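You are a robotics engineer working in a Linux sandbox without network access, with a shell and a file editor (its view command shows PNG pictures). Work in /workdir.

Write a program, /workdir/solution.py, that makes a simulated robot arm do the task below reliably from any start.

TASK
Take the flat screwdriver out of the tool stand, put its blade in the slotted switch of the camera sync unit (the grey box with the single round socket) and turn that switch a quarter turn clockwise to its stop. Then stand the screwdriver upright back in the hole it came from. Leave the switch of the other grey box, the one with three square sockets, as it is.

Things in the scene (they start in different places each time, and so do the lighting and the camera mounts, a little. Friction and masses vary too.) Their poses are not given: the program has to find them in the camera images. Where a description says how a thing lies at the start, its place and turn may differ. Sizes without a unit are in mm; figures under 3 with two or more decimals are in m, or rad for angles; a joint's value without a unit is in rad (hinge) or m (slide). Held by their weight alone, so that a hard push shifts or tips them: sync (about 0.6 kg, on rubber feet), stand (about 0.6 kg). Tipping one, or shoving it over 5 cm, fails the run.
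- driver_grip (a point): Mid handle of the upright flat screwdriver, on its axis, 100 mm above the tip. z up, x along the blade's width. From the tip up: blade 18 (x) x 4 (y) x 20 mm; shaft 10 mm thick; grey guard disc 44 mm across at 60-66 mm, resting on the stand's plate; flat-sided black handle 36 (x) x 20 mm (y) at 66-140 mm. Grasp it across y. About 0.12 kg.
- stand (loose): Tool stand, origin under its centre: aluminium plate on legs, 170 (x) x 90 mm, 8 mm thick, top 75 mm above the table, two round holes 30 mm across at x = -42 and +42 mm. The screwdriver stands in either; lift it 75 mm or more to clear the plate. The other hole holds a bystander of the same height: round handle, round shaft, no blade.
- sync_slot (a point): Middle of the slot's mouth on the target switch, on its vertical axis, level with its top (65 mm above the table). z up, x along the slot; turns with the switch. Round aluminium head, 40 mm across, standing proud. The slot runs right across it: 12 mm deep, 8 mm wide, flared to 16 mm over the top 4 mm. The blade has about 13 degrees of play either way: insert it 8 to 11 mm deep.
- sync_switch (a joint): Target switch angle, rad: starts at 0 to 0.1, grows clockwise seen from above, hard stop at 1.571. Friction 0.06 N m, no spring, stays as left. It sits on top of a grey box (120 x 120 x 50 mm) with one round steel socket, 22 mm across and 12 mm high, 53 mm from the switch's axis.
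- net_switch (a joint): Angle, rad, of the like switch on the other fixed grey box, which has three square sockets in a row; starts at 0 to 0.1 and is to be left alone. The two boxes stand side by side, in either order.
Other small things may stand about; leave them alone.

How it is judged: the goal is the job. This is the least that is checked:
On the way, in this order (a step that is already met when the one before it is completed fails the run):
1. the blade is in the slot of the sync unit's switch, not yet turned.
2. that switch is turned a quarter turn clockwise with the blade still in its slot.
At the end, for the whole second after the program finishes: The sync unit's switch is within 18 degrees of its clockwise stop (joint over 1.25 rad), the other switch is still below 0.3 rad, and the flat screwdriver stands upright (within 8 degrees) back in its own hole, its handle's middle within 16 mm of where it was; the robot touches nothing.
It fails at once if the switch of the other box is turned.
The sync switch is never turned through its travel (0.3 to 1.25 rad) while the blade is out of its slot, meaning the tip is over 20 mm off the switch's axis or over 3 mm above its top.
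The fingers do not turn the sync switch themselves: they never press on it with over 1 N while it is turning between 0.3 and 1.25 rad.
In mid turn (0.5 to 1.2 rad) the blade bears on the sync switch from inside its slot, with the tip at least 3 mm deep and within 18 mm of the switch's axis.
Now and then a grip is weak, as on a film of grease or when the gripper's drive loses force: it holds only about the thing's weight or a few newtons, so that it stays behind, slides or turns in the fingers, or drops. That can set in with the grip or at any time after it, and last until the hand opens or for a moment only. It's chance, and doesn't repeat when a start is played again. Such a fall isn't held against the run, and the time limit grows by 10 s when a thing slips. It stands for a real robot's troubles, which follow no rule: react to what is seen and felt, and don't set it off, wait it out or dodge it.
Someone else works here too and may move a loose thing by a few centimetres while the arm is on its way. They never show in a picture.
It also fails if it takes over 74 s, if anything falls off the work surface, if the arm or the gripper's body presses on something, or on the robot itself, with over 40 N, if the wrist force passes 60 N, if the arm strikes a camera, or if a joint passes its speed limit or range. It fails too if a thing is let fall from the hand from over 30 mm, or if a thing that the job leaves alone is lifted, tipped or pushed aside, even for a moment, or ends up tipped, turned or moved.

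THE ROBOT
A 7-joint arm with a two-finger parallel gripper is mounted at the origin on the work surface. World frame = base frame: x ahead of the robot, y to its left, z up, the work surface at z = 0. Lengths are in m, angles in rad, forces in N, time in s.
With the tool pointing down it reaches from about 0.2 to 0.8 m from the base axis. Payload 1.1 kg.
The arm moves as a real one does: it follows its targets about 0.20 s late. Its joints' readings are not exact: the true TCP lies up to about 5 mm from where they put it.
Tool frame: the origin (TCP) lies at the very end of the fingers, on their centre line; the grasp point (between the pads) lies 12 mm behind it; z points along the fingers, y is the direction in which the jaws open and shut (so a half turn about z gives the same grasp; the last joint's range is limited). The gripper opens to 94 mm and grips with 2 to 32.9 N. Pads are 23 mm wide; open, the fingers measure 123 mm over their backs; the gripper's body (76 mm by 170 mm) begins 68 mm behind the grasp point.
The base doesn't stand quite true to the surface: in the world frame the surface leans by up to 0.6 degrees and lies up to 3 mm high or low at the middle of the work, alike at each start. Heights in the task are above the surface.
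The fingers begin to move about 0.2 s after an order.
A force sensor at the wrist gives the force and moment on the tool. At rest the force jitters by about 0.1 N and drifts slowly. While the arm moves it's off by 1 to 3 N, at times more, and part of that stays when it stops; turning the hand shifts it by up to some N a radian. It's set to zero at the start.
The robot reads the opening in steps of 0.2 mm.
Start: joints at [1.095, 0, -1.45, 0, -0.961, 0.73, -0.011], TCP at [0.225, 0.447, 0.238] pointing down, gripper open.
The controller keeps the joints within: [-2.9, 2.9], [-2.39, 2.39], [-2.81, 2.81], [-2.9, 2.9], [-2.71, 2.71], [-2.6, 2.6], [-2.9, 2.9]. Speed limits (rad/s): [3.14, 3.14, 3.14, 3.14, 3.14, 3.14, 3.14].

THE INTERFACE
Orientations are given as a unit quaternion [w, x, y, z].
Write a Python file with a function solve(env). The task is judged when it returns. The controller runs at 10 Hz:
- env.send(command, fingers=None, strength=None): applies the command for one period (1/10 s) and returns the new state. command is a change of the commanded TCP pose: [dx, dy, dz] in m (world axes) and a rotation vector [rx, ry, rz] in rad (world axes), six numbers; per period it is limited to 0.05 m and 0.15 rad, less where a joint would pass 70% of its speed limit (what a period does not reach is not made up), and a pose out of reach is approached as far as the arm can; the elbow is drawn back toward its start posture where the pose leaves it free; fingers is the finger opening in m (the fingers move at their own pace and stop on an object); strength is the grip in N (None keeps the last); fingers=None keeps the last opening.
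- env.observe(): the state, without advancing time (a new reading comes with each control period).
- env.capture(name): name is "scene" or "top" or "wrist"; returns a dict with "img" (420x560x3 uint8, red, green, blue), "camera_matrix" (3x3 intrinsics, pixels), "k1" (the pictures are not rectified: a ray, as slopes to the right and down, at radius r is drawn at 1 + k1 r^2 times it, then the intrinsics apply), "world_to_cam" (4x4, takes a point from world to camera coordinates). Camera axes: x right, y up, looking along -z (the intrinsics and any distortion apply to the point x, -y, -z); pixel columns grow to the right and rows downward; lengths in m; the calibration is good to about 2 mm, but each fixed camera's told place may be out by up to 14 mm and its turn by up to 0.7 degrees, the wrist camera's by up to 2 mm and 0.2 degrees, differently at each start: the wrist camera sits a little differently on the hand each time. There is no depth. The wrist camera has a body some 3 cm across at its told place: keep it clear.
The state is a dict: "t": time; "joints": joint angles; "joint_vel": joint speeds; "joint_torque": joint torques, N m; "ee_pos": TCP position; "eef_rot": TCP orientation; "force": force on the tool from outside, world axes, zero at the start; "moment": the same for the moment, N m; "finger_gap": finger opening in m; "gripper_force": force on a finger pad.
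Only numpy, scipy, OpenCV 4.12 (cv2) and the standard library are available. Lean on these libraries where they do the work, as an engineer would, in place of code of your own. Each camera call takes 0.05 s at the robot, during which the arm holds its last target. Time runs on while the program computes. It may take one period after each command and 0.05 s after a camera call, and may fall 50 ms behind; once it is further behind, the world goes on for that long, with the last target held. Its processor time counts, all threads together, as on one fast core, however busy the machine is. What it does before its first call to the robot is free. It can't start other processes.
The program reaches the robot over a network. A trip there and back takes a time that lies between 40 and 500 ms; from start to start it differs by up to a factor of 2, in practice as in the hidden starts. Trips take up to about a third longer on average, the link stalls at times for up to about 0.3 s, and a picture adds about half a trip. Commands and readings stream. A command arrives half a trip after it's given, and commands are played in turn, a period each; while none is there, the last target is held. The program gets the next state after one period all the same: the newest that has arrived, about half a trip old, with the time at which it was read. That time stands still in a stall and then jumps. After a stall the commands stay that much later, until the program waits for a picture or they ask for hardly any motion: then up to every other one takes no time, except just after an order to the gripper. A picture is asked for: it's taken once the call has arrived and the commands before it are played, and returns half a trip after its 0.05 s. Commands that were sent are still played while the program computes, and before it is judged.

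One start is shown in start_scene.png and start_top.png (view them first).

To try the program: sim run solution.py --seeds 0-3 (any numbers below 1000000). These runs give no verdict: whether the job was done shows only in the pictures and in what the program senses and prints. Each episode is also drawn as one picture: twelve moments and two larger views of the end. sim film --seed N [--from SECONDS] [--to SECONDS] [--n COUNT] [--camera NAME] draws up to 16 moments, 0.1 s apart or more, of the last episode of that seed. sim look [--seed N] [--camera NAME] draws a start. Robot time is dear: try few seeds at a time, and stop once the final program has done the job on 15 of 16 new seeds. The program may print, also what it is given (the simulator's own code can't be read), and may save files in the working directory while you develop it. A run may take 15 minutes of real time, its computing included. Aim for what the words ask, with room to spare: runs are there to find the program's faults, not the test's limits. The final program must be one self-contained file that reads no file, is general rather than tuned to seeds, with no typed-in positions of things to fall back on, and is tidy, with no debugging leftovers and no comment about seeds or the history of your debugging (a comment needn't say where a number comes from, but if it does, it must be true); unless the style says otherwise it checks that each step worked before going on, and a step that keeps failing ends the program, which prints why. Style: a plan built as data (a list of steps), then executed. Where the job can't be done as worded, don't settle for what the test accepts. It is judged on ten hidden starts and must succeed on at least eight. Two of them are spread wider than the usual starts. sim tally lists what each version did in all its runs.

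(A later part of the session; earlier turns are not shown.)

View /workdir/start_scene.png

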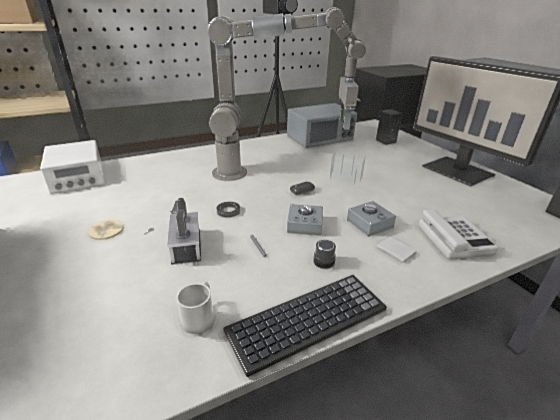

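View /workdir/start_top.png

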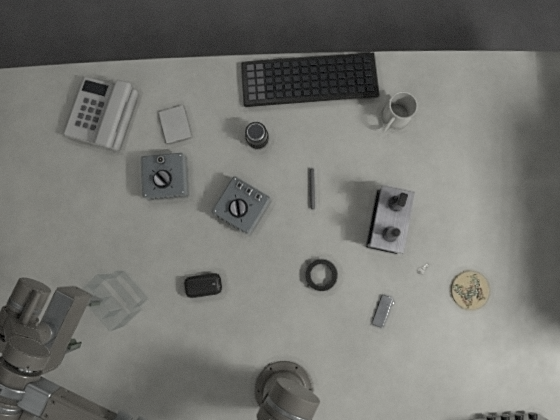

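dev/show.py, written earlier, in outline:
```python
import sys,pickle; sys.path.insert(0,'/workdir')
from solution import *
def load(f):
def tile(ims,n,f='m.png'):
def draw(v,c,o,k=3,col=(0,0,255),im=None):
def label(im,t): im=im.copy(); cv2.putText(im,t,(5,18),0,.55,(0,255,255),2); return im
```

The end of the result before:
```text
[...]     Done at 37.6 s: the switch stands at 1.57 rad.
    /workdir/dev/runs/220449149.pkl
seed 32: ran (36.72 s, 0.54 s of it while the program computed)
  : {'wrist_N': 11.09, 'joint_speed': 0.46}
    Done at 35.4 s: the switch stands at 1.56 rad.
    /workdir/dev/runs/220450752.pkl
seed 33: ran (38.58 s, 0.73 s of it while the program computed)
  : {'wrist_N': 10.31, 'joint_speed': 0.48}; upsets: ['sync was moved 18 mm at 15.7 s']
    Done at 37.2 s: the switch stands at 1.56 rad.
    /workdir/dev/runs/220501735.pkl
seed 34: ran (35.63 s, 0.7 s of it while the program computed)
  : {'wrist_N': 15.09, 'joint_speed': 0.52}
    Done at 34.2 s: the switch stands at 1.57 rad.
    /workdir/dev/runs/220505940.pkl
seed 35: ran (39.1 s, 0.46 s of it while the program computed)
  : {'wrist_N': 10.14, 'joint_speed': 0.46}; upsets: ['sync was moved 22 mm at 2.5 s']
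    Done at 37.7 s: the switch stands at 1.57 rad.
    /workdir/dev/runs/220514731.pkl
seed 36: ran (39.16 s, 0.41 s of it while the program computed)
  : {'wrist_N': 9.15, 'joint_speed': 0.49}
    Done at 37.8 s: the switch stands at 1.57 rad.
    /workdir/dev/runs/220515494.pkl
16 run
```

```bash
cd /workdir; sim tally; wc -l solution.py; sed -n '/^# -* the arm/,$p' solution.py | head -c 29000
```

```bash
cd /workdir/dev; python3 - <<'E'
from show import *
import glob
for f in sorted(glob.glob('runs/2203*.pkl')+glob.glob('runs/220[45]*.pkl')):
  log,shots,H=load(f)
  J={st:j for st,n,c,s,j in shots}
  a=[j for st,n,c,s,j in shots if st=='withdraw'][0]; b=J['find the hole']
  L=[s for n,p,y,s in log if n=='turn the switch']
  d=[(a['sync'][2]+.065-(s['ee_pos'][2]-a['hold'][2]))*1000 for s in L]
  g=min(s['gripper_force'] for n,p,y,s in log if n in('lift out','find the switch','turn the switch','find the hole','insert the blade','withdraw'))
  Q=np.array([s['joints'] for n,p,y,s in log])
  print(f[5:-4],'depth %.1f..%.1f'%(min(d),max(d)),'box shift',((b['sync']-a['sync'])*1000).round(1),'hold',a['hold'],'gf',round(g),'j7',Q[:,6].min().round(2),Q[:,6].max().round(2))
E
```

```text
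version 1, dev/p0.py: 2 runs, on seeds 0-1; peak wrist force 0 N, highest fall 0 mm, largest shift of a thing to be left alone 0 mm
version 2, dev/p1.py: 1 runs, on seeds 0; peak wrist force 1 N, highest fall 0 mm, largest shift of a thing to be left alone 0 mm
version 3, dev/p2.py: 1 runs, on seeds 0; peak wrist force 7 N, highest fall 1 mm, largest shift of a thing to be left alone 1 mm
version 4, dev/rec.py: 6 runs, on seeds 1-5; peak wrist force 21 N, highest fall 0 mm, largest shift of a thing to be left alone 335 mm
version 5, dev/recq.py: 28 runs, on seeds 6-17,21-36; peak wrist force 18 N, highest fall 0 mm, largest shift of a thing to be left alone 86 mm
version 6, dev/i1.py: 1 runs, on seeds 6; peak wrist force 15 N, highest fall 0 mm, largest shift of a thing to be left alone 3 mm
version 7, dev/i2.py: 1 runs, on seeds 17; peak wrist force 15 N, highest fall 0 mm, largest shift of a thing to be left alone 3 mm
version 8, dev/i3a.py: 1 runs, on seeds 18; peak wrist force 10 N, highest fall 0 mm, largest shift of a thing to be left alone 2 mm
version 9, dev/i3b.py: 1 runs, on seeds 19; peak wrist force 11 N, highest fall 0 mm, largest shift of a thing to be left alone 2 mm
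version 10, dev/i3c.py: 2 runs, on seeds 20; peak wrist force 18 N, highest fall 179 mm, largest shift of a thing to be left alone 761 mm
The program as it stands hasn't run.
809 solution.py
# ---------------------------------------------------------------- the arm
class Arm:
    """Streams the hand's motion.

    The hand's frame has x toward the wrist camera and z up along the fingers. Its orientation is a yaw about
    the vertical and a lean about the jaws' axis. Motions are given for a working point fixed in that frame:
    the TCP, or the screwdriver's tip while it is held.
    """

    def __init__(self, env):
        self.env, self.state = env, env.observe()
        self.offset, self.holding = np.zeros(3), False
        self.yaw = azimuth(self.state["ee_pos"])
        self.take_measured_pose()
        shot = env.capture("wrist")
        hand = np.eye(4)
        hand[:3, :3], hand[:3, 3] = self.measured_rotation.as_matrix(), self.tcp
        self.hand_to_camera = shot["world_to_cam"] @ hand

    @staticmethod
    def orientation(yaw, lean):
        return Rotation.from_euler("ZY", [yaw, lean])

    @property
    def measured_rotation(self):
        return Rotation.from_quat(self.state["eef_rot"], scalar_first=True) * Rotation.from_rotvec([0, np.pi, 0])

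    @property
    def measured_point(self):
        return self.state["ee_pos"] + self.measured_rotation.apply(self.offset)

    @property
    def measured_yaw(self):
        return self.yaw + wrap(self.measured_rotation.as_euler("ZYX")[0] - self.yaw)

    @property
    def point(self):
        return self.tcp + self.rotation.apply(self.offset)

    def take_measured_pose(self):
        self.tcp, self.rotation = np.array(self.state["ee_pos"]), self.measured_rotation
        self.yaw, self.lean = self.measured_yaw, self.rotation.as_euler("ZYX")[1]

    def tick(self, point=None, yaw=None, lean=None, fingers=None):
        """One control period."""
        point = self.point if point is None else point
        self.yaw, self.lean = self.yaw if yaw is None else yaw, self.lean if lean is None else lean
        rotation = self.orientation(self.yaw, self.lean)
        tcp = point - rotation.apply(self.offset)
        command = np.r_[tcp - self.tcp, (rotation * self.rotation.inv()).as_rotvec()]
        self.tcp, self.rotation = tcp, rotation
        self.state = self.env.send(command, fingers=fingers, strength=GRIP)
        if self.holding and self.state["finger_gap"] < HANDLE_THICKNESS / 2:
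            self.let_go()
            raise Dropped("the screwdriver slipped out of the fingers")

    def let_go(self):
        self.offset, self.holding = np.zeros(3), False

    def wait(self, periods):
        for _ in range(periods):
            self.tick()

    def move(self, point, yaw=None, lean=None, speed=0.4, turn_rate=1.2, only_while=lambda: True):
        """A straight move that starts and ends smoothly. The arm follows a little later."""
        start = np.r_[self.point, self.yaw, self.lean]
        way = np.r_[point, self.yaw if yaw is None else yaw, self.lean if lean is None else lean] - start
        distance, swing = np.linalg.norm(way[:3]), azimuth(point) - azimuth(start)
        turn = max(np.hypot(*way[3:]), abs(swing), abs(swing - way[3]) / 1.4)
        acceleration = 1.0 if self.holding else 1.8
        duration = np.pi * max(distance / speed / 2, turn / turn_rate / 2, np.sqrt(distance / acceleration / 2),
                               np.sqrt(turn / 10))
        for phase in np.linspace(0, np.pi, int(np.ceil(duration / PERIOD)) + 1)[1:]:
            pose = start + way * (1 - np.cos(phase)) / 2
            self.tick(pose[:3], *pose[3:])
            if not only_while():
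                return

    def error(self):
        """How far the arm is from its target, with a turn counted at a lever of 0.1 m."""
        turn = (self.measured_rotation * self.rotation.inv()).magnitude()
        return max(np.linalg.norm(self.state["ee_pos"] - self.tcp), 0.1 * turn)

    def settle(self, tolerance=0.0015, periods=15):
        for _ in range(periods):
            self.tick()
            if self.error() < tolerance:
                return

    def reach(self, point, yaw=None, lean=None, speed=0.4):
        """Move through free space and make sure of arriving."""
        for _ in range(2):
            self.move(point, yaw, lean, speed)
            yaw, lean = self.yaw, self.lean
            self.settle()
            if self.error() < 0.004:
                return
            self.take_measured_pose()
        raise Failure("the arm does not reach its target")

    def feel_down(self, lowest, force=2.5, speed=0.025, lead=0.009):
        """Lower the working point until it is pushed back; return the height of contact, or None.

        The target never runs more than lead ahead of the last reading, which bounds the force at any delay.
        """
        resting, spare = self.state["force"][2], 10
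        while spare:
            z = self.point[2]
            next_z = min(z, max(z - speed * PERIOD, self.measured_point[2] - lead, lowest))
            self.tick(at_height(self.point, next_z))
            height = self.measured_point[2]
            if self.state["force"][2] - resting > force:
                self.tick(at_height(self.point, height))
                return height
            if height < lowest + 0.002:
                break
            spare = 10 if next_z < z - 1e-4 else spare - 1
        return None

    def ease_off(self, contact):
        """Lift the working point clear of a contact, which takes a pull well beyond the joints' friction."""
        for _ in range(15):
            self.tick(at_height(self.point, min(self.point[2] + 0.003, contact + 0.008)))
            if self.measured_point[2] > contact + 0.0004:
                return

    def fingers(self, opening):
        """Order an opening and wait until the fingers have stopped."""
        self.tick(fingers=opening)
        start = previous = self.state["finger_gap"]
        for _ in range(15):
            self.tick()
            gap = self.state["finger_gap"]
            if abs(gap - opening) < 0.003 or abs(gap - previous) < 0.0005 < abs(gap - start):
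                break
            previous = gap

    def capture(self, camera, periods=3):
        self.wait(periods)
        shot = self.env.capture(camera)
        self.state = self.env.observe()
        return shot


# ---------------------------------------------------------------- the job
class Job:
    """What is known so far, and the steps. Poses are (x, y, height of the table there, yaw)."""

    def __init__(self, env):
        self.arm = Arm(env)
        self.home = self.arm.point, self.arm.yaw
        self.stand = self.driver = self.sync = self.other_box = None
        self.switch_angle, self.turned, self.last_view = 0.0, False, None
        self.hold = np.zeros(4)     # the screwdriver in the hand: ahead, side, length, tilt (see in_hand)
        self.doubt = 0.0            # how far off its place across the fingers may be
        self.slipped = False
        self.nudges = cycle([0.0, 0.0045, -0.0045])
        self.nudge = next(self.nudges)

    # ---- looking
    def stand_back(self, point, yaw, z, back=VIEW_BACK):
        self.arm.move(at_height(point, z) - back * heading(yaw), yaw, self.tilt)

    @property
    def tilt(self):
        return self.hold[3] if self.arm.holding and abs(self.hold[3]) > 0.03 else 0.0

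    def look(self, periods=3):
        """A wrist picture. A screwdriver in the hand is measured in it, and then masked out."""
        shot = self.arm.capture("wrist", periods)
        view = View(shot, HAND_IN_PICTURE)
        if self.arm.holding:
            hand_view = View(dict(shot, world_to_cam=self.arm.hand_to_camera), HAND_IN_PICTURE + 10)
            hand_view.hide(view.project(placed(RING, *self.sync)[:, :3]), inside=False)     # it resembles the disc
            self.measure_hold(hand_view)
            for part in (RIMS, np.vstack([BLADE, placed(BLADE, z=0.02)])):
                view.hide(hand_view.project(in_hand(part, *self.hold)[:, :3]))
        return view

    def set_hold(self, hold):
        self.hold = np.array(hold)
        self.arm.offset, self.arm.holding = in_hand(np.zeros((1, 7)), *hold)[0, :3], True

    def measure_hold(self, view):
        """Check the screwdriver's place in the hand, and find it anew if it has slid or tilted.

        The first picture after a grip also settles where exactly the fingers took hold.
        """
        ahead, side, length, tilt = self.hold
        shifts = np.arange(-self.doubt - 0.0006, self.doubt + 0.0007, 0.0003)
        sides, lengths = side + shifts[np.abs(shifts) < 0.0025], np.arange(DISC_HIGH, TOOL_LENGTH, 0.0015)
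        score, hold = search_hold(view, ahead + shifts, sides, [length], [tilt])
        others = lengths[np.abs(lengths - length) > 0.0065 + 3 * self.doubt]
        changed = self.doubt > 0
        if score < 0.25 or search_hold(view, [ahead], sides, others, [tilt])[0] > score + 0.03:
            new_score, new = search_hold(view, [ahead], sides[::2], lengths, np.arange(-0.4, 0.41, 0.025))
            if new_score > max(score + 0.06, 0.25):
                self.slipped, changed, hold = True, True, new
        if changed:
            self.set_hold(view.fit(lambda *h: in_hand(HELD, *h), hold, [0.0005, 0.0005, 0.0002, 0.002], (2, 1.5)))
            self.doubt = 0.0

    def grip_is_firm(self):
        state = self.arm.state
        return state["gripper_force"] > GRIP / 2 and abs(state["finger_gap"] - HANDLE_THICKNESS) < 0.003

    def require_sound_grip(self):
        require(not self.slipped, "the screwdriver has slipped in the fingers")
        require(self.grip_is_firm(), "the grip has lost its force")

    def see_driver(self, view, centre, yaws, reach, height_spread):
        """The standing screwdriver's pose from the top of its handle, and how well that fits."""
        candidates = view.search(FLAT_TOP, centre, reach, 0.001, yaws, count=3, apart=0.0021)
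        poses = [view.fit_level(FLAT_TOP, pose, height_spread) for _, pose in candidates]
        return max(((view.support(placed(FLAT_TOP, *pose), 0.9), pose) for pose in poses), key=lambda fit: fit[0])

    def see_box(self, view, reach, yaws):
        _, pose = view.search(SYNC_UNIT, self.sync, reach, 0.0015, self.sync[3] + yaws)
        pose = view.fit_level(SYNC_UNIT, pose, 0.005)
        require(view.support(placed(DIAL, *pose), 0.3) > 0.6, "the switch is not in view")
        self.sync = pose

    def see_box_below(self, periods=3):
        view = self.look(periods)
        self.see_box(view, 0.045, np.arange(-0.3, 0.31, 0.075))
        return view

    def read_switch(self, view):
        """Update the switch's angle from its slot, and tell whether the slot could be seen."""
        def slot(angle):
            return placed(SLOT, *self.sync[:3], self.sync[3] + SLOT_AT_ZERO - angle)

        angles = np.arange(-0.1, SWITCH_STOP + 0.1, 0.02)
        angle = angles[view.scores(np.array([slot(angle) for angle in angles])).argmax()]
        angle = view.fit(slot, [angle], [0.05], (2, 1.5))[0]
        seen = view.support(slot(angle), 0.25) > 0.6
        if seen:
            self.switch_angle = angle
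        return seen

    @property
    def slot_yaw(self):
        """The hand's yaw that lines the blade up with the slot and leaves the last joint room to turn."""
        return nearest(self.sync[3] + SLOT_AT_ZERO - self.switch_angle,
                       azimuth(self.sync) + (SWITCH_STOP - self.switch_angle) / 2)

    @property
    def stand_centre(self):
        return self.stand[:3] + HOLE_SPACING / 2 * heading(self.stand[3])

    def rise(self, z):
        if self.arm.point[2] < z:
            self.arm.move(at_height(self.arm.point, z))

    # ---- steps: finding the things
    def clear_the_view(self):
        self.rise(CARRY_HEIGHT if self.arm.holding else VIEW_HEIGHT)
        self.arm.move(at_height(self.home[0], self.arm.point[2]), self.home[1])
        self.arm.settle()

    def find_boxes(self, view):
        boxes = []
        for score, pose in view.search(SWITCH, WORK_CENTRE, WORK_REACH, 0.003, np.arange(8) * np.pi / 8, 2):
            require(score > 0.6, "the top camera does not show two switches")
            pose = view.fit(lambda *p: placed(SWITCH, *p), pose, [0.003, 0.003, 0.002, 0.2], (2, 1.5))
            yaws = (pose[3] - SLOT_AT_ZERO + np.arange(-0.15, 0.26, 0.025) + [[0], [np.pi]]).ravel()
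            (round_score, as_round), (square_score, _) = (view.search(sockets, pose, 0.0015, 0.0015, yaws)
                                                          for sockets in (ROUND_SOCKET, SQUARE_SOCKETS))
            boxes.append((round_score - square_score, as_round))
        self.other_box, self.sync = (pose for _, pose in sorted(boxes, key=lambda box: box[0]))

    def survey(self):
        view = View(self.arm.capture("top", 0))
        self.find_boxes(view)
        score, pose = view.search(placed(FULL_STAND, x=-HOLE_SPACING / 2), WORK_CENTRE, WORK_REACH, 0.004,
                                  np.arange(20) * np.pi / 20)
        require(score > 0.45, "the top camera does not show the stand")
        self.stand = pose - np.r_[HOLE_SPACING / 2 * heading(pose[3]), 0]

    def find_driver(self):
        self.rise(STANDING_TOP + 0.03)
        self.arm.tick(fingers=OPENING)
        self.stand_back(self.stand_centre, nearest(self.stand[3], azimuth(self.stand)), VIEW_HEIGHT, 0.043)
        view = self.look()
        score, stand = view.search(FULL_STAND, self.stand, 0.07, 0.0025, self.stand[3] + np.arange(-0.5, 0.51, 0.05))
        require(score > 0.22, "the stand is not in view")
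        self.stand = stand
        ends = stand, stand + np.r_[HOLE_SPACING * heading(stand[3]), np.pi]
        seen = [self.see_driver(view, end, np.arange(24) * np.pi / 24, 0.014, 0.0005) for end in ends]
        best = int(seen[1][0] > seen[0][0])
        require(seen[best][0] > 0.75, "no flat handle is in view")
        self.stand, self.driver = ends[best], seen[best][1]

    # ---- steps: taking the screwdriver
    def aim_at_driver(self):
        self.rise(STANDING_TOP + 0.03)
        self.stand_back(self.driver, nearest(self.driver[3], azimuth(self.driver)), STANDING_TOP + 0.04)
        support, pose = self.see_driver(self.look(), self.driver, self.driver[3] + np.arange(-0.4, 0.41, 0.1),
                                        0.02, 0.004)
        require(support > 0.75, "the flat handle is not where it was seen")
        self.stand[:3], self.driver = pose[:3], pose

    def close_fingers(self, tip, doubt):
        """Grip the upright screwdriver whose tip is at the given point."""
        arm = self.arm
        arm.fingers(0.0)
        gap = arm.state["finger_gap"]
        require(abs(gap - HANDLE_THICKNESS) < 0.003, f"the fingers closed to {gap * 1000:.0f} mm, not on the handle")
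        ahead, _, down = arm.measured_rotation.inv().apply(tip - arm.state["ee_pos"])
        self.set_hold([ahead, self.hold[1], -down, 0.0])
        self.doubt, self.slipped = doubt, False

    def grasp(self):
        arm, tip = self.arm, self.driver[:3] + STANDING_TIP * UP
        top = tip[2] + TOOL_LENGTH
        self.stand_back(tip, nearest(self.driver[3], arm.yaw), top + 0.014, 0.018)
        view = self.look()
        pose = view.fit_level(FLAT_TOP, self.driver, 0.001)
        require(view.support(placed(FLAT_TOP, *pose), 0.3) > 0.65 and np.linalg.norm(pose[:2] - tip[:2]) < 0.003,
                "the screwdriver has been moved")
        arm.reach(at_height(tip, top + 0.008))
        require(arm.feel_down(top - 0.007, force=4, speed=0.04, lead=0.014) is None, "a finger came down on the handle")
        arm.reach(tip + GRIP_LENGTH * UP, speed=0.15)
        self.close_fingers(tip, 0.0021)

    def lift_out(self):
        self.arm.move(at_height(self.arm.point, self.stand[2] + PLATE_TOP + HOVER), speed=0.15)
        self.look()
        self.require_sound_grip()

    # ---- steps: turning the switch
    def find_switch(self):
        self.rise(CARRY_HEIGHT)
        self.stand_back(self.sync, self.slot_yaw, CARRY_HEIGHT)
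        view = self.look()
        self.see_box(view, 0.06, (np.arange(-0.5, 0.51, 0.07) + [[0], [np.pi]]).ravel())
        round_socket, square_sockets = (view.support(placed(sockets, *self.sync))
                                        for sockets in (ROUND_SOCKET, SQUARE_SOCKETS))
        if square_sockets > max(round_socket, 0.6):
            self.sync, self.other_box = self.other_box, self.sync
            raise Failure("this is the box with the square sockets")
        require(round_socket > 0.7, "the round socket is not in view")
        require(self.read_switch(view), "the slot is not in view")

    def hover_over_slot(self):
        hover = self.sync[2] + SWITCH_TOP + HOVER
        self.rise(hover - 0.002)
        self.arm.move(at_height(self.sync, hover), self.slot_yaw, self.tilt, 0.2)
        self.see_box_below()

    def insert_blade(self):
        arm = self.arm
        arm.reach(at_height(self.sync, arm.point[2]), self.slot_yaw, self.tilt)
        contact = arm.feel_down(self.sync[2] + SWITCH_TOP - BLADE_DEPTH, speed=0.03, lead=0.011)
        self.see_box_below(2)
        miss = arm.measured_point - self.sync[:3]
        require(abs(miss @ heading(arm.yaw + np.pi / 2)) < 0.004 and abs(miss @ heading(arm.yaw)) < 0.009,
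                "the blade missed the slot")
        if contact is not None and not self.slipped:
            arm.ease_off(contact)
            arm.move(at_height(self.sync, contact + SLOT_DEPTH - BLADE_DEPTH))
        arm.settle(0.0012, 8)

    def regrip_in_slot(self):
        """Take a fresh grip while the screwdriver stands on the slot's floor, between loose fingers."""
        arm = self.arm
        tip = at_height(arm.point, self.sync[2] + SWITCH_TOP - SLOT_DEPTH)
        if arm.holding:
            arm.feel_down(tip[2] - 0.003, force=1.8, lead=0.005)
        arm.let_go()
        arm.fingers(HANDLE_THICKNESS + 0.008)
        arm.reach(tip + GRIP_LENGTH * UP, lean=0.0, speed=0.08)
        self.close_fingers(tip, 0.0063)
        self.see_box_below(0)
        arm.move(at_height(self.sync, tip[2] + SLOT_DEPTH - BLADE_DEPTH))

    def turn_switch(self):
        """Turn briskly to just short of the stop, creep until the stop is felt, and unload the blade."""
        arm, start = self.arm, self.arm.yaw
        self.require_sound_grip()
        at_stop = nearest(self.sync[3] + SLOT_AT_ZERO - SWITCH_STOP, start - SWITCH_STOP / 2)
        arm.move(arm.point, at_stop - BLADE_PLAY - 0.02, turn_rate=0.9, only_while=self.grip_is_firm)
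        if self.grip_is_firm():
            arm.settle(0.002, 8)
        turning = arm.state["moment"][2]
        for _ in range(25):
            stopped = arm.state["moment"][2] - turning > 0.03 or arm.measured_yaw < at_stop - BLADE_PLAY - 0.14
            if stopped or not self.grip_is_firm():
                break
            arm.tick(yaw=min(arm.yaw, max(arm.yaw - 0.01, arm.measured_yaw - 0.035)))
        firm = self.grip_is_firm()
        arm.move(arm.point, min(start, arm.measured_yaw + BLADE_PLAY))
        self.switch_angle = SWITCH_STOP - max(arm.yaw - at_stop, 0)
        require(firm, "the grip gave way in the turn")

    def withdraw(self):
        self.rise(self.sync[2] + SWITCH_TOP + HOVER)
        self.last_view = self.look()
        self.require_sound_grip()

    def check_switch(self):
        self.see_box(self.last_view, 0.045, np.arange(-0.3, 0.31, 0.075))
        if not self.read_switch(self.last_view):
            self.find_switch()
        require(self.switch_angle > SWITCH_STOP - 0.07, f"the switch stands short of its stop, at {self.switch_angle:.2f} rad")
        self.turned = True

    # ---- steps: putting the screwdriver back
    def see_hole(self, view):
        """Locate the empty hole. Its chamfer shows light or dark, so its size is fitted too."""
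        def hole(x, y, scale):
            return placed(HOLE * [scale, scale, 1, 1, 1, 1, 1], x, y, self.stand[2])

        _, pose = view.search(HOLE, self.stand, 0.035, 0.001)
        fitted = view.fit(hole, [*pose[:2], 1], [0.003, 0.003, 0.03])
        require(view.support(hole(*fitted), 0.35) > 0.6, "the hole is not where it was seen")
        self.stand[:2] = fitted[:2]

    def find_hole(self):
        self.rise(CARRY_HEIGHT)
        expected = self.stand
        self.stand_back(self.stand_centre, nearest(self.stand[3], azimuth(self.stand)), CARRY_HEIGHT, 0.06)
        score, stand = self.look().search(OPEN_STAND, expected, 0.07, 0.002, expected[3] + np.arange(-0.5, 0.51, 0.05))
        require(score > 0.25, "the stand is not in view")
        self.stand = stand
        require(np.linalg.norm(stand[:2] - expected[:2]) < 0.02, "the stand has been moved")

    def hover_over_hole(self):
        self.rise(self.stand[2] + PLATE_TOP + HOVER)
        self.arm.move(at_height(self.stand, self.arm.point[2]), nearest(self.driver[3], self.arm.yaw), self.tilt)
        self.arm.move(self.stand[:3] + (PLATE_TOP + HOVER) * UP, speed=0.2)
        self.see_hole(self.look())

    def lower_into_hole(self):
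        arm, plate, seat = self.arm, self.stand[2] + PLATE_TOP, self.stand[2] + STANDING_TIP
        arm.reach(at_height(self.stand, arm.point[2]) + self.nudge * heading(arm.yaw), lean=self.tilt)
        contact = arm.feel_down(seat + 0.004, force=3.5, speed=0.04, lead=0.014)
        if contact is not None and contact > plate - 0.010:
            self.nudge = next(self.nudges)
            raise Failure("the blade came down on the plate")
        if contact is None:
            arm.feel_down(seat - 0.008, speed=0.012, lead=0.005)
        self.driver = np.r_[self.stand[:3], arm.yaw]

    def release(self):
        self.arm.let_go()
        self.arm.fingers(OPENING)
        require(self.arm.state["finger_gap"] > OPENING - 0.01, "the fingers did not open")
        self.rise(STANDING_TOP + 0.03)

    def check_standing(self):
        hole = self.stand[:2].copy()
        self.aim_at_driver()
        require(np.linalg.norm(self.driver[:2] - hole) < 0.01, "the screwdriver is not upright in its hole")


# ---------------------------------------------------------------- the plan
# A step that fails is tried again after its remedy, a list of other steps.
Step = namedtuple("Step", "action tries remedy")

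STEPS = {
    "survey": Step(Job.survey, 3, []),
    "find the screwdriver": Step(Job.find_driver, 4, []),
    "aim at the screwdriver": Step(Job.aim_at_driver, 4, ["find the screwdriver"]),
    "grasp": Step(Job.grasp, 3, ["release", "aim at the screwdriver"]),
    "lift out": Step(Job.lift_out, 4, ["lower into the hole", "release", "aim at the screwdriver", "grasp"]),
    "find the switch": Step(Job.find_switch, 4, []),
    "hover over the slot": Step(Job.hover_over_slot, 4, ["find the switch"]),
    "insert the blade": Step(Job.insert_blade, 3, ["hover over the slot"]),
    "regrip in the slot": Step(Job.regrip_in_slot, 2, []),
    "turn the switch": Step(Job.turn_switch, 4, ["regrip in the slot"]),
    "withdraw": Step(Job.withdraw, 3, ["insert the blade", "regrip in the slot"]),
    "check the switch": Step(Job.check_switch, 3, ["hover over the slot", "insert the blade", "turn the switch", "withdraw"]),
    "find the hole": Step(Job.find_hole, 4, []),
    "hover over the hole": Step(Job.hover_over_hole, 4, ["find the hole"]),
    "lower into the hole": Step(Job.lower_into_hole, 4, ["hover over the hole"]),
    "release": Step(Job.release, 2, []),
    "check that it stands": Step(Job.check_standing, 2, ["find the screwdriver"]),
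}
TAKE = ["find the screwdriver", "aim at the screwdriver", "grasp", "lift out"]
TURN = ["find the switch", "hover over the slot", "insert the blade", "turn the switch", "withdraw", "check the switch"]
PUT_BACK = ["find the hole", "hover over the hole", "lower into the hole", "release", "check that it stands"]
PLAN = ["survey"] + TAKE + TURN + PUT_BACK


def solve(env):
    job, queue, failures = Job(env), list(PLAN), Counter()
    while queue:
        name = queue.pop(0)
        step = STEPS[name]
        try:
            step.action(job)
        except Failure as failure:
            print(f"{job.arm.state['t']:.1f} s, {name}: {failure}")
            failures[name] += 1
            if failures[name] >= step.tries or isinstance(failure, Dropped):
                print(f"Giving up: '{name}' keeps failing.")
                return
            queue = step.remedy + [name] + queue
    print(f"Done at {job.arm.state['t']:.1f} s: the switch stands at {job.switch_angle:.2f} rad.")
```

```text
220308865 depth 9.0..11.4 box shift [  1.4  -0.4  -0.3 -39.4] hold [-0.0007  0.0014  0.0831 -0.0039] gf 32 j7 -1.08 1.82
220313966 depth 9.0..9.3 box shift [ -5.   -0.9  -0.2 -28.6] hold [-0.0011 -0.0004  0.0832 -0.0009] gf 32 j7 -0.18 1.79
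220313987 depth 9.2..10.8 box shift [ -0.8   1.9  -0.3 -40.5] hold [-0.0008 -0.0006  0.0821 -0.003 ] gf 32 j7 -1.0 1.61
220315289 depth 9.2..10.2 box shift [-0.1 -0.5 -0.3 -4.9] hold [-0.0014 -0.0004  0.0828  0.0004] gf 32 j7 -0.34 1.57
220372307 depth 9.2..10.9 box shift [  0.6  -1.4  -0.7 -12.8] hold [-0.0007  0.001   0.083  -0.0004] gf 32 j7 -0.54 1.47
220380816 depth 8.5..10.3 box shift [ -1.5   1.3   0.1 -68.1] hold [-0.0011 -0.0013  0.083  -0.0029] gf 32 j7 -1.31 1.96
220384763 depth 9.4..10.9 box shift [  0.5  -0.8  -0.2 -34.3] hold [-0.0004  0.0006  0.0822 -0.0021] gf 32 j7 -0.77 1.4
220387478 depth 8.9..9.6 box shift [-1.1 -0.9 -0.5 -1.5] hold [-0.001   0.0003  0.0832 -0.0037] gf 32 j7 -1.16 0.92
220437278 depth 8.7..9.5 box shift [ -2.2   0.8  -0.5 -41. ] hold [-0.0012 -0.0002  0.0825 -0.0035] gf 32 j7 -1.08 1.28
220447132 depth 9.0..9.7 box shift [ -2.7  -0.7  -1.  -44.2] hold [-0.0011 -0.0001  0.0832 -0.0034] gf 32 j7 -0.76 1.47
220449149 depth 9.4..12.5 box shift [-2.6 -2.1 -0.7 -5.8] hold [-0.0012 -0.0021  0.0832 -0.0007] gf 32 j7 -0.5 1.44
220450752 depth 9.0..9.6 box shift [ -1.2  -1.1  -0.5 -14.7] hold [-0.0006  0.0002  0.0832 -0.0021] gf 32 j7 -0.25 1.82
220501735 depth 9.2..10.3 box shift [ -1.3  -0.6  -0.1 -35.9] hold [-0.0018 -0.0004  0.083   0.0031] gf 32 j7 -0.57 1.6
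220505940 depth 9.0..10.2 box shift [ 0.1 -0.4 -0.4 -8. ] hold [-0.0007  0.0006  0.0831 -0.0028] gf 32 j7 -0.94 1.06
220514731 depth 8.8..9.9 box shift [ -1.6   0.2  -0.5 -47.6] hold [-0.0012 -0.0005  0.0826 -0.0036] gf 32 j7 -0.88 1.09
220515494 depth 9.0..10.3 box shift [ -1.2   1.8  -0.6 -35.2] hold [-0.0011 -0.001   0.0824 -0.0023] gf 32 j7 -0.85 1.18
```

```bash
cd /workdir/dev; python3 - <<'E'
from show import *
for f in ('218582683','219030824','219798302'):
    log,shots,H=load(f)
    g=[s['ee_pos'] for n,p,y,s in log if n=='grasp' and s['gripper_force']>5][0]
    print(f,'held at the end:',log[-1][3]['gripper_force']>5,'hand moved since the grasp, mm:',round(1000*np.linalg.norm(log[-1][3]['ee_pos']-g)))
import glob
Q=[];P=[]
for f in glob.glob('runs/220[345]*.pkl'):
    log,_,_=load(f)
    for n,p,y,s in log[::3]: Q.append(s['joints']); P.append(s['ee_pos'])
Q=np.array(Q);P=np.array(P);r=np.hypot(P[:,0],P[:,1]); print('r range',r.min(),r.max(),'joints',Q.min(0),Q.max(0))
A=np.c_[Q[:,1],Q[:,1]-Q[:,2],Q[:,1]-Q[:,2]-Q[:,4]]
X=np.c_[np.sin(A),np.ones(len(A))]; Z=np.c_[np.cos(A),np.ones(len(A))]
print(np.linalg.lstsq(X,r,rcond=None)[0],np.linalg.lstsq(Z,P[:,2],rcond=None)[0])
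for f in ('220380816','220449149'):
    log,shots,H=load(f); T=[s['t'] for n,p,y,s in log if n=='turn the switch']; print(f)
    trace([l for l in log if l[0]=='turn the switch'][::2],0,99)
E
```

```bash
cd /workdir; for s in $(seq 200 279); do f=$(sim look --seed $s --camera top | awk '{print $2}'); mv $f dev/top/$s.png; done; cd dev; python3 - <<'E'
from show import *
import glob
cal=pickle.load(open('start_1799217252220.pkl','rb'))['top']
R=[];ims=[]
for s in range(200,280):
    c=dict(cal,img=cv2.imread(f'top/{s}.png')[...,::-1].copy()); v=View(c); j=Job.__new__(Job); j.find_boxes(v)
    sw=[x[0] for x in v.search(SWITCH,WORK_CENTRE,WORK_REACH,.003,np.arange(8)*np.pi/8,3)]
    st=v.search(placed(FULL_STAND,x=-.042),WORK_CENTRE,WORK_REACH,.004,np.arange(20)*np.pi/20,2)
    R.append([sw[1],sw[2],st[0][0],st[1][0],st[0][0]-st[1][0],np.hypot(*st[0][1][:2]),np.hypot(*j.sync[:2]),wrap(j.sync[3])])
    im=c['img'][...,::-1].copy()
    for p in v.project(np.vstack([placed(placed(circle(.016,.06,1),x=.053),*j.sync),placed(placed(PLATE,x=-.042),*st[0][1])])[:,:3]): im[int(round(p[1])),int(round(p[0]))]=(0,0,255)
    ims.append(cv2.resize(im[70:320,80:480],None,fx=.62,fy=.62,interpolation=cv2.INTER_AREA))
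R=np.array(R); print(R.min(0),R.max(0),sep='\n'); tile(ims,8)
E
```

View /workdir/dev/m.png

```text
218582683 held at the end: True hand moved since the grasp, mm: 336
219030824 held at the end: True hand moved since the grasp, mm: 93
219798302 held at the end: True hand moved since the grasp, mm: 557
r range 0.32518722857544635 0.6918713595721734 joints [-0.7318 -0.4996 -1.8073 -0.0063 -1.1993  0.4934 -1.3109] [ 1.0945  0.5959 -0.6698  0.0028 -0.6887  1.1731  1.9592]
[ 0.324   0.4293  0.1264 -0.01  ] [ 0.325   0.421   0.1228 -0.0453]
220380816
19.82 turn the z0.1414 e[0.4 0.2 0.9] y0.648 0.005 F[-0.9 -0.7 -1. ] M[-0.024  0.041  0.001] 19.8 32.0
20.02 turn the z0.1414 e[0.3 0.2 0.9] y0.613 0.038 F[-0.9 -0.8 -0.9] M[-0.023  0.038 -0.004] 19.8 32.0
20.23 turn the z0.1414 e[0.2 0.3 0.9] y0.545 0.087 F[-1.  -0.6 -0.8] M[-0.039  0.039  0.009] 19.8 32.0
20.43 turn the z0.1414 e[0.  0.3 0.9] y0.447 0.136 F[-0.9 -0.8 -1.5] M[-0.019  0.044  0.001] 19.8 32.0
20.62 turn the z0.1414 e[-0.2  0.4  0.9] y0.321 0.181 F[-0.9 -1.2 -1. ] M[-0.033  0.047  0.007] 19.8 32.0
20.82 turn the z0.1414 e[-0.5  0.5  0.2] y0.173 0.224 F[-1.4 -2.  -1.2] M[-0.068  0.046  0.011] 19.8 32.0
21.02 turn the z0.1414 e[-0.8  0.6  0. ] y0.009 0.250 F[-1.5 -4.4  0.2] M[-0.62  -0.2    0.094] 19.8 32.0
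21.22 turn the z0.1414 e[-1.   0.8 -0.1] y-0.165 0.277 F[-2.  -4.1  0.9] M[-0.618 -0.148  0.107] 19.8 32.0
21.43 turn the z0.1414 e[-1.2  1.1 -0.2] y-0.342 0.280 F[-3.3 -4.   0.1] M[-0.58  -0.045  0.103] 19.8 32.0
21.62 turn the z0.1414 e[-1.4  1.4 -0.4] y-0.517 0.287 F[-3.5 -4.   1. ] M[-0.633  0.053  0.109] 19.8 32.0
21.82 turn the z0.1414 e[-1.5  1.7 -0.4] y-0.681 0.275 F[-3.7 -3.3  1.4] M[-0.605  0.197  0.112] 19.8 32.0
22.02 turn the z0.1414 e[-1.5  1.9 -0.4] y-0.828 0.253 F[-4.6 -4.2  0.3] M[-0.567  0.345  0.109] 19.8 32.0
22.22 turn the z0.1414 e[-1.5  2.2 -0.5] y-0.954 0.222 F[-5.3 -2.5  0.6] M[-0.497  0.438  0.109] 19.8 32.0
22.43 turn the z0.1414 e[-1.5  2.4 -0.5] y-1.053 0.177 F[-6.5 -2.   0.2] M[-0.453  0.541  0.111] 19.8 32.0
22.62 turn the z0.1414 e[-1.5  2.5 -0.5] y-1.121 0.135 F[-6.8 -2.1  0.4] M[-0.387  0.602  0.112] 19.8 32.0
22.82 turn the z0.1414 e[-1.5  2.6 -0.5] y-1.155 0.083 F[-7.6 -1.9  0.2] M[-0.341  0.638  0.106] 19.8 32.0
23.02 turn the z0.1414 e[-1.5  2.6 -0.5] y-1.160 0.032 F[-7.2 -1.3 -0.5] M[-0.321  0.648  0.105] 19.8 32.0
23.22 turn the z0.1414 e[-1.4  2.4 -0.5] y-1.160 0.009 F[-7.   0.2 -0.3] M[0.001 0.696 0.098] 19.8 32.0
23.42 turn the z0.1414 e[-0.4  1.2 -0.5] y-1.170 0.012 F[-7.   0.3 -0.7] M[0.063 0.687 0.098] 19.8 32.0
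23.62 turn the z0.1414 e[-0.   0.7 -0.5] y-1.190 0.027 F[-7.   0.5 -1. ] M[0.13  0.592 0.105] 19.8 32.0
23.82 turn the z0.1414 e[ 0.   0.6 -0.5] y-1.204 0.026 F[-6.6  0.8 -1.4] M[0.155 0.564 0.1  ] 19.8 32.0
24.02 turn the z0.1414 e[-0.1  0.5 -0.5] y-1.223 0.028 F[-6.4  1.1 -1.1] M[0.293 0.428 0.097] 19.8 32.0
24.23 turn the z0.1414 e[-0.2  0.5 -0.5] y-1.238 0.026 F[-6.   1.4 -0.5] M[0.361 0.365 0.102] 19.8 32.0
24.42 turn the z0.1414 e[-0.2  0.4 -0.5] y-1.255 0.028 F[-6.   1.7 -0.6] M[0.38  0.294 0.092] 19.8 32.0
24.62 turn the z0.1414 e[-0.2  0.4 -0.5] y-1.271 0.027 F[-5.9  1.4 -0.5] M[0.382 0.27  0.113] 19.8 32.0
24.82 turn the z0.1414 e[-0.2  0.1 -0.4] y-1.287 0.027 F[-5.5  0.9 -2.5] M[0.22  0.204 0.115] 19.8 32.0
25.02 turn the z0.1414 e[-0.1 -0.3  0.1] y-1.304 0.028 F[-5.1  1.3 -2.7] M[0.155 0.156 0.13 ] 19.8 32.0
25.23 turn the z0.1414 e[-0.1 -0.5  0.2] y-1.240 -0.053 F[-5.9  0.8 -2.9] M[0.066 0.21  0.133] 19.8 32.0
25.42 turn the z0.1414 e[-0.1 -0.6  0.8] y-1.113 -0.169 F[-6.4  0.  -1.8] M[-0.16   0.444  0.091] 19.8 32.0
25.62 turn the z0.1414 e[ 0.2 -0.4  1.3] y-1.049 -0.144 F[-5.8 -0.4 -1.4] M[-0.096  0.312  0.047] 19.8 32.0
220449149
18.98 turn the z0.1414 e[0.5 0.2 0.9] y0.747 0.004 F[-0.  -0.3 -1. ] M[-0.001 -0.005  0.002] 19.8 31.9
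19.18 turn the z0.1414 e[0.4 0.2 0.8] y0.713 0.037 F[-0.2 -0.8 -1.2] M[-0.002  0.001 -0.012] 19.8 31.9
19.38 turn the z0.1414 e[0.2 0.2 0.7] y0.645 0.083 F[ 0.  -1.3 -1.3] M[-0.01   0.012 -0.013] 19.8 31.9
19.57 turn the z0.1414 e[-0.   0.2  0.5] y0.546 0.130 F[ 0.5 -0.9 -0.9] M[-0.004 -0.001 -0.016] 19.8 31.9
19.77 turn the z0.1414 e[-0.4  0.2  0.1] y0.421 0.172 F[ 1.3 -1.4 -1.3] M[-0.012 -0.005 -0.022] 19.8 31.9
19.98 turn the z0.1414 e[-0.8  0.2 -0.3] y0.273 0.208 F[ 0.7 -1.2 -1.5] M[-0.089 -0.067  0.041] 19.8 31.9
20.18 turn the z0.1414 e[-1.   0.1 -0.5] y0.110 0.236 F[ 2.3 -3.   0.6] M[-0.317 -0.301  0.048] 19.8 31.9
20.38 turn the z0.1414 e[-1.3 -0.1 -0.9] y-0.064 0.255 F[ 2.3 -3.7  0.9] M[-0.483 -0.418  0.06 ] 19.8 31.9
20.57 turn the z0.1414 e[-1.6 -0.3 -1.6] y-0.242 0.264 F[ 2.7 -4.6  1.7] M[-0.676 -0.413  0.057] 19.8 31.9
20.77 turn the z0.1414 e[-1.9 -0.4 -2.2] y-0.416 0.263 F[ 1.1 -6.   1.1] M[-0.873 -0.284  0.051] 19.8 31.9
20.98 turn the z0.1414 e[-2.1 -0.4 -2.2] y-0.580 0.252 F[ 0.4 -6.3  3.1] M[-1.095 -0.075  0.054] 19.8 32.0
21.18 turn the z0.1414 e[-2.3 -0.4 -2.3] y-0.727 0.231 F[ 0.  -7.5  4.3] M[-1.277  0.066  0.055] 19.8 32.0
21.38 turn the z0.1414 e[-2.4 -0.4 -2.3] y-0.852 0.202 F[-0.5 -7.6  4.1] M[-1.423  0.223  0.07 ] 19.8 32.0
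21.57 turn the z0.1414 e[-2.5 -0.3 -2.3] y-0.951 0.165 F[-1.5 -8.5  5.2] M[-1.328  0.339  0.057] 19.8 32.0
21.77 turn the z0.1414 e[-2.7 -0.2 -2.3] y-1.019 0.121 F[-2.7 -8.4  5.3] M[-1.449  0.458  0.062] 19.8 32.0
21.98 turn the z0.1414 e[-2.7 -0.1 -2.3] y-1.053 0.073 F[-2.8 -8.   4.6] M[-1.208  0.443  0.048] 19.8 32.0
22.18 turn the z0.1414 e[-2.8 -0.1 -2.3] y-1.058 0.027 F[-2.8 -8.3  5.4] M[-1.316  0.571  0.054] 19.8 32.0
22.38 turn the z0.1414 e[-2.8 -0.1 -2.3] y-1.058 0.008 F[-3.2 -8.7  5.4] M[-1.364  0.633  0.057] 19.8 32.0
22.57 turn the z0.1414 e[-2.8 -0.1 -2.3] y-1.058 0.004 F[-3.4 -8.7  5.6] M[-1.355  0.641  0.055] 19.8 32.0
22.77 turn the z0.1414 e[-2.8 -0.1 -2.3] y-1.058 0.004 F[-3.2 -8.7  5.6] M[-1.368  0.653  0.051] 19.8 32.0
22.98 turn the z0.1414 e[-2.8 -0.1 -2.3] y-1.068 0.014 F[-3.3 -8.8  5.5] M[-1.362  0.651  0.052] 19.8 32.0
23.18 turn the z0.1414 e[-2.8 -0.1 -2.3] y-1.088 0.030 F[-3.4 -9.   5.5] M[-1.38   0.659  0.048] 19.8 32.0
23.38 turn the z0.1414 e[-2.8 -0.  -2.3] y-1.100 0.026 F[-3.3 -9.2  5.3] M[-1.412  0.703  0.06 ] 19.8 32.0
23.57 turn the z0.1414 e[-2.8 -0.  -2.3] y-1.117 0.028 F[-3.6 -9.5  5.6] M[-1.446  0.746  0.057] 19.8 32.0
23.77 turn the z0.1414 e[-2.9  0.  -2.3] y-1.132 0.027 F[-4.  -9.   5.9] M[-1.414  0.726  0.089] 19.8 32.0
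23.98 turn the z0.1414 e[-2.9 -0.1 -2.3] y-1.068 -0.050 F[-3.5 -7.5  5.2] M[-1.094  0.604  0.123] 19.8 32.0
24.18 turn the z0.1414 e[-2.8 -0.4 -2.3] y-0.941 -0.156 F[-3.1 -7.8  5.3] M[-0.988  0.545  0.04 ] 19.8 32.0
24.38 turn the z0.1414 e[-2.7 -0.3 -2.2] y-0.878 -0.122 F[-1.1 -4.4  4. ] M[-0.151  0.084 -0.03 ] 19.8 31.9
```

```text
[ 0.7233  0.4248  0.5888  0.3373  0.2069  0.4785  0.435  -0.397 ]
[0.9484 0.5494 0.8016 0.4557 0.4148 0.7251 0.7071 0.3431]
```

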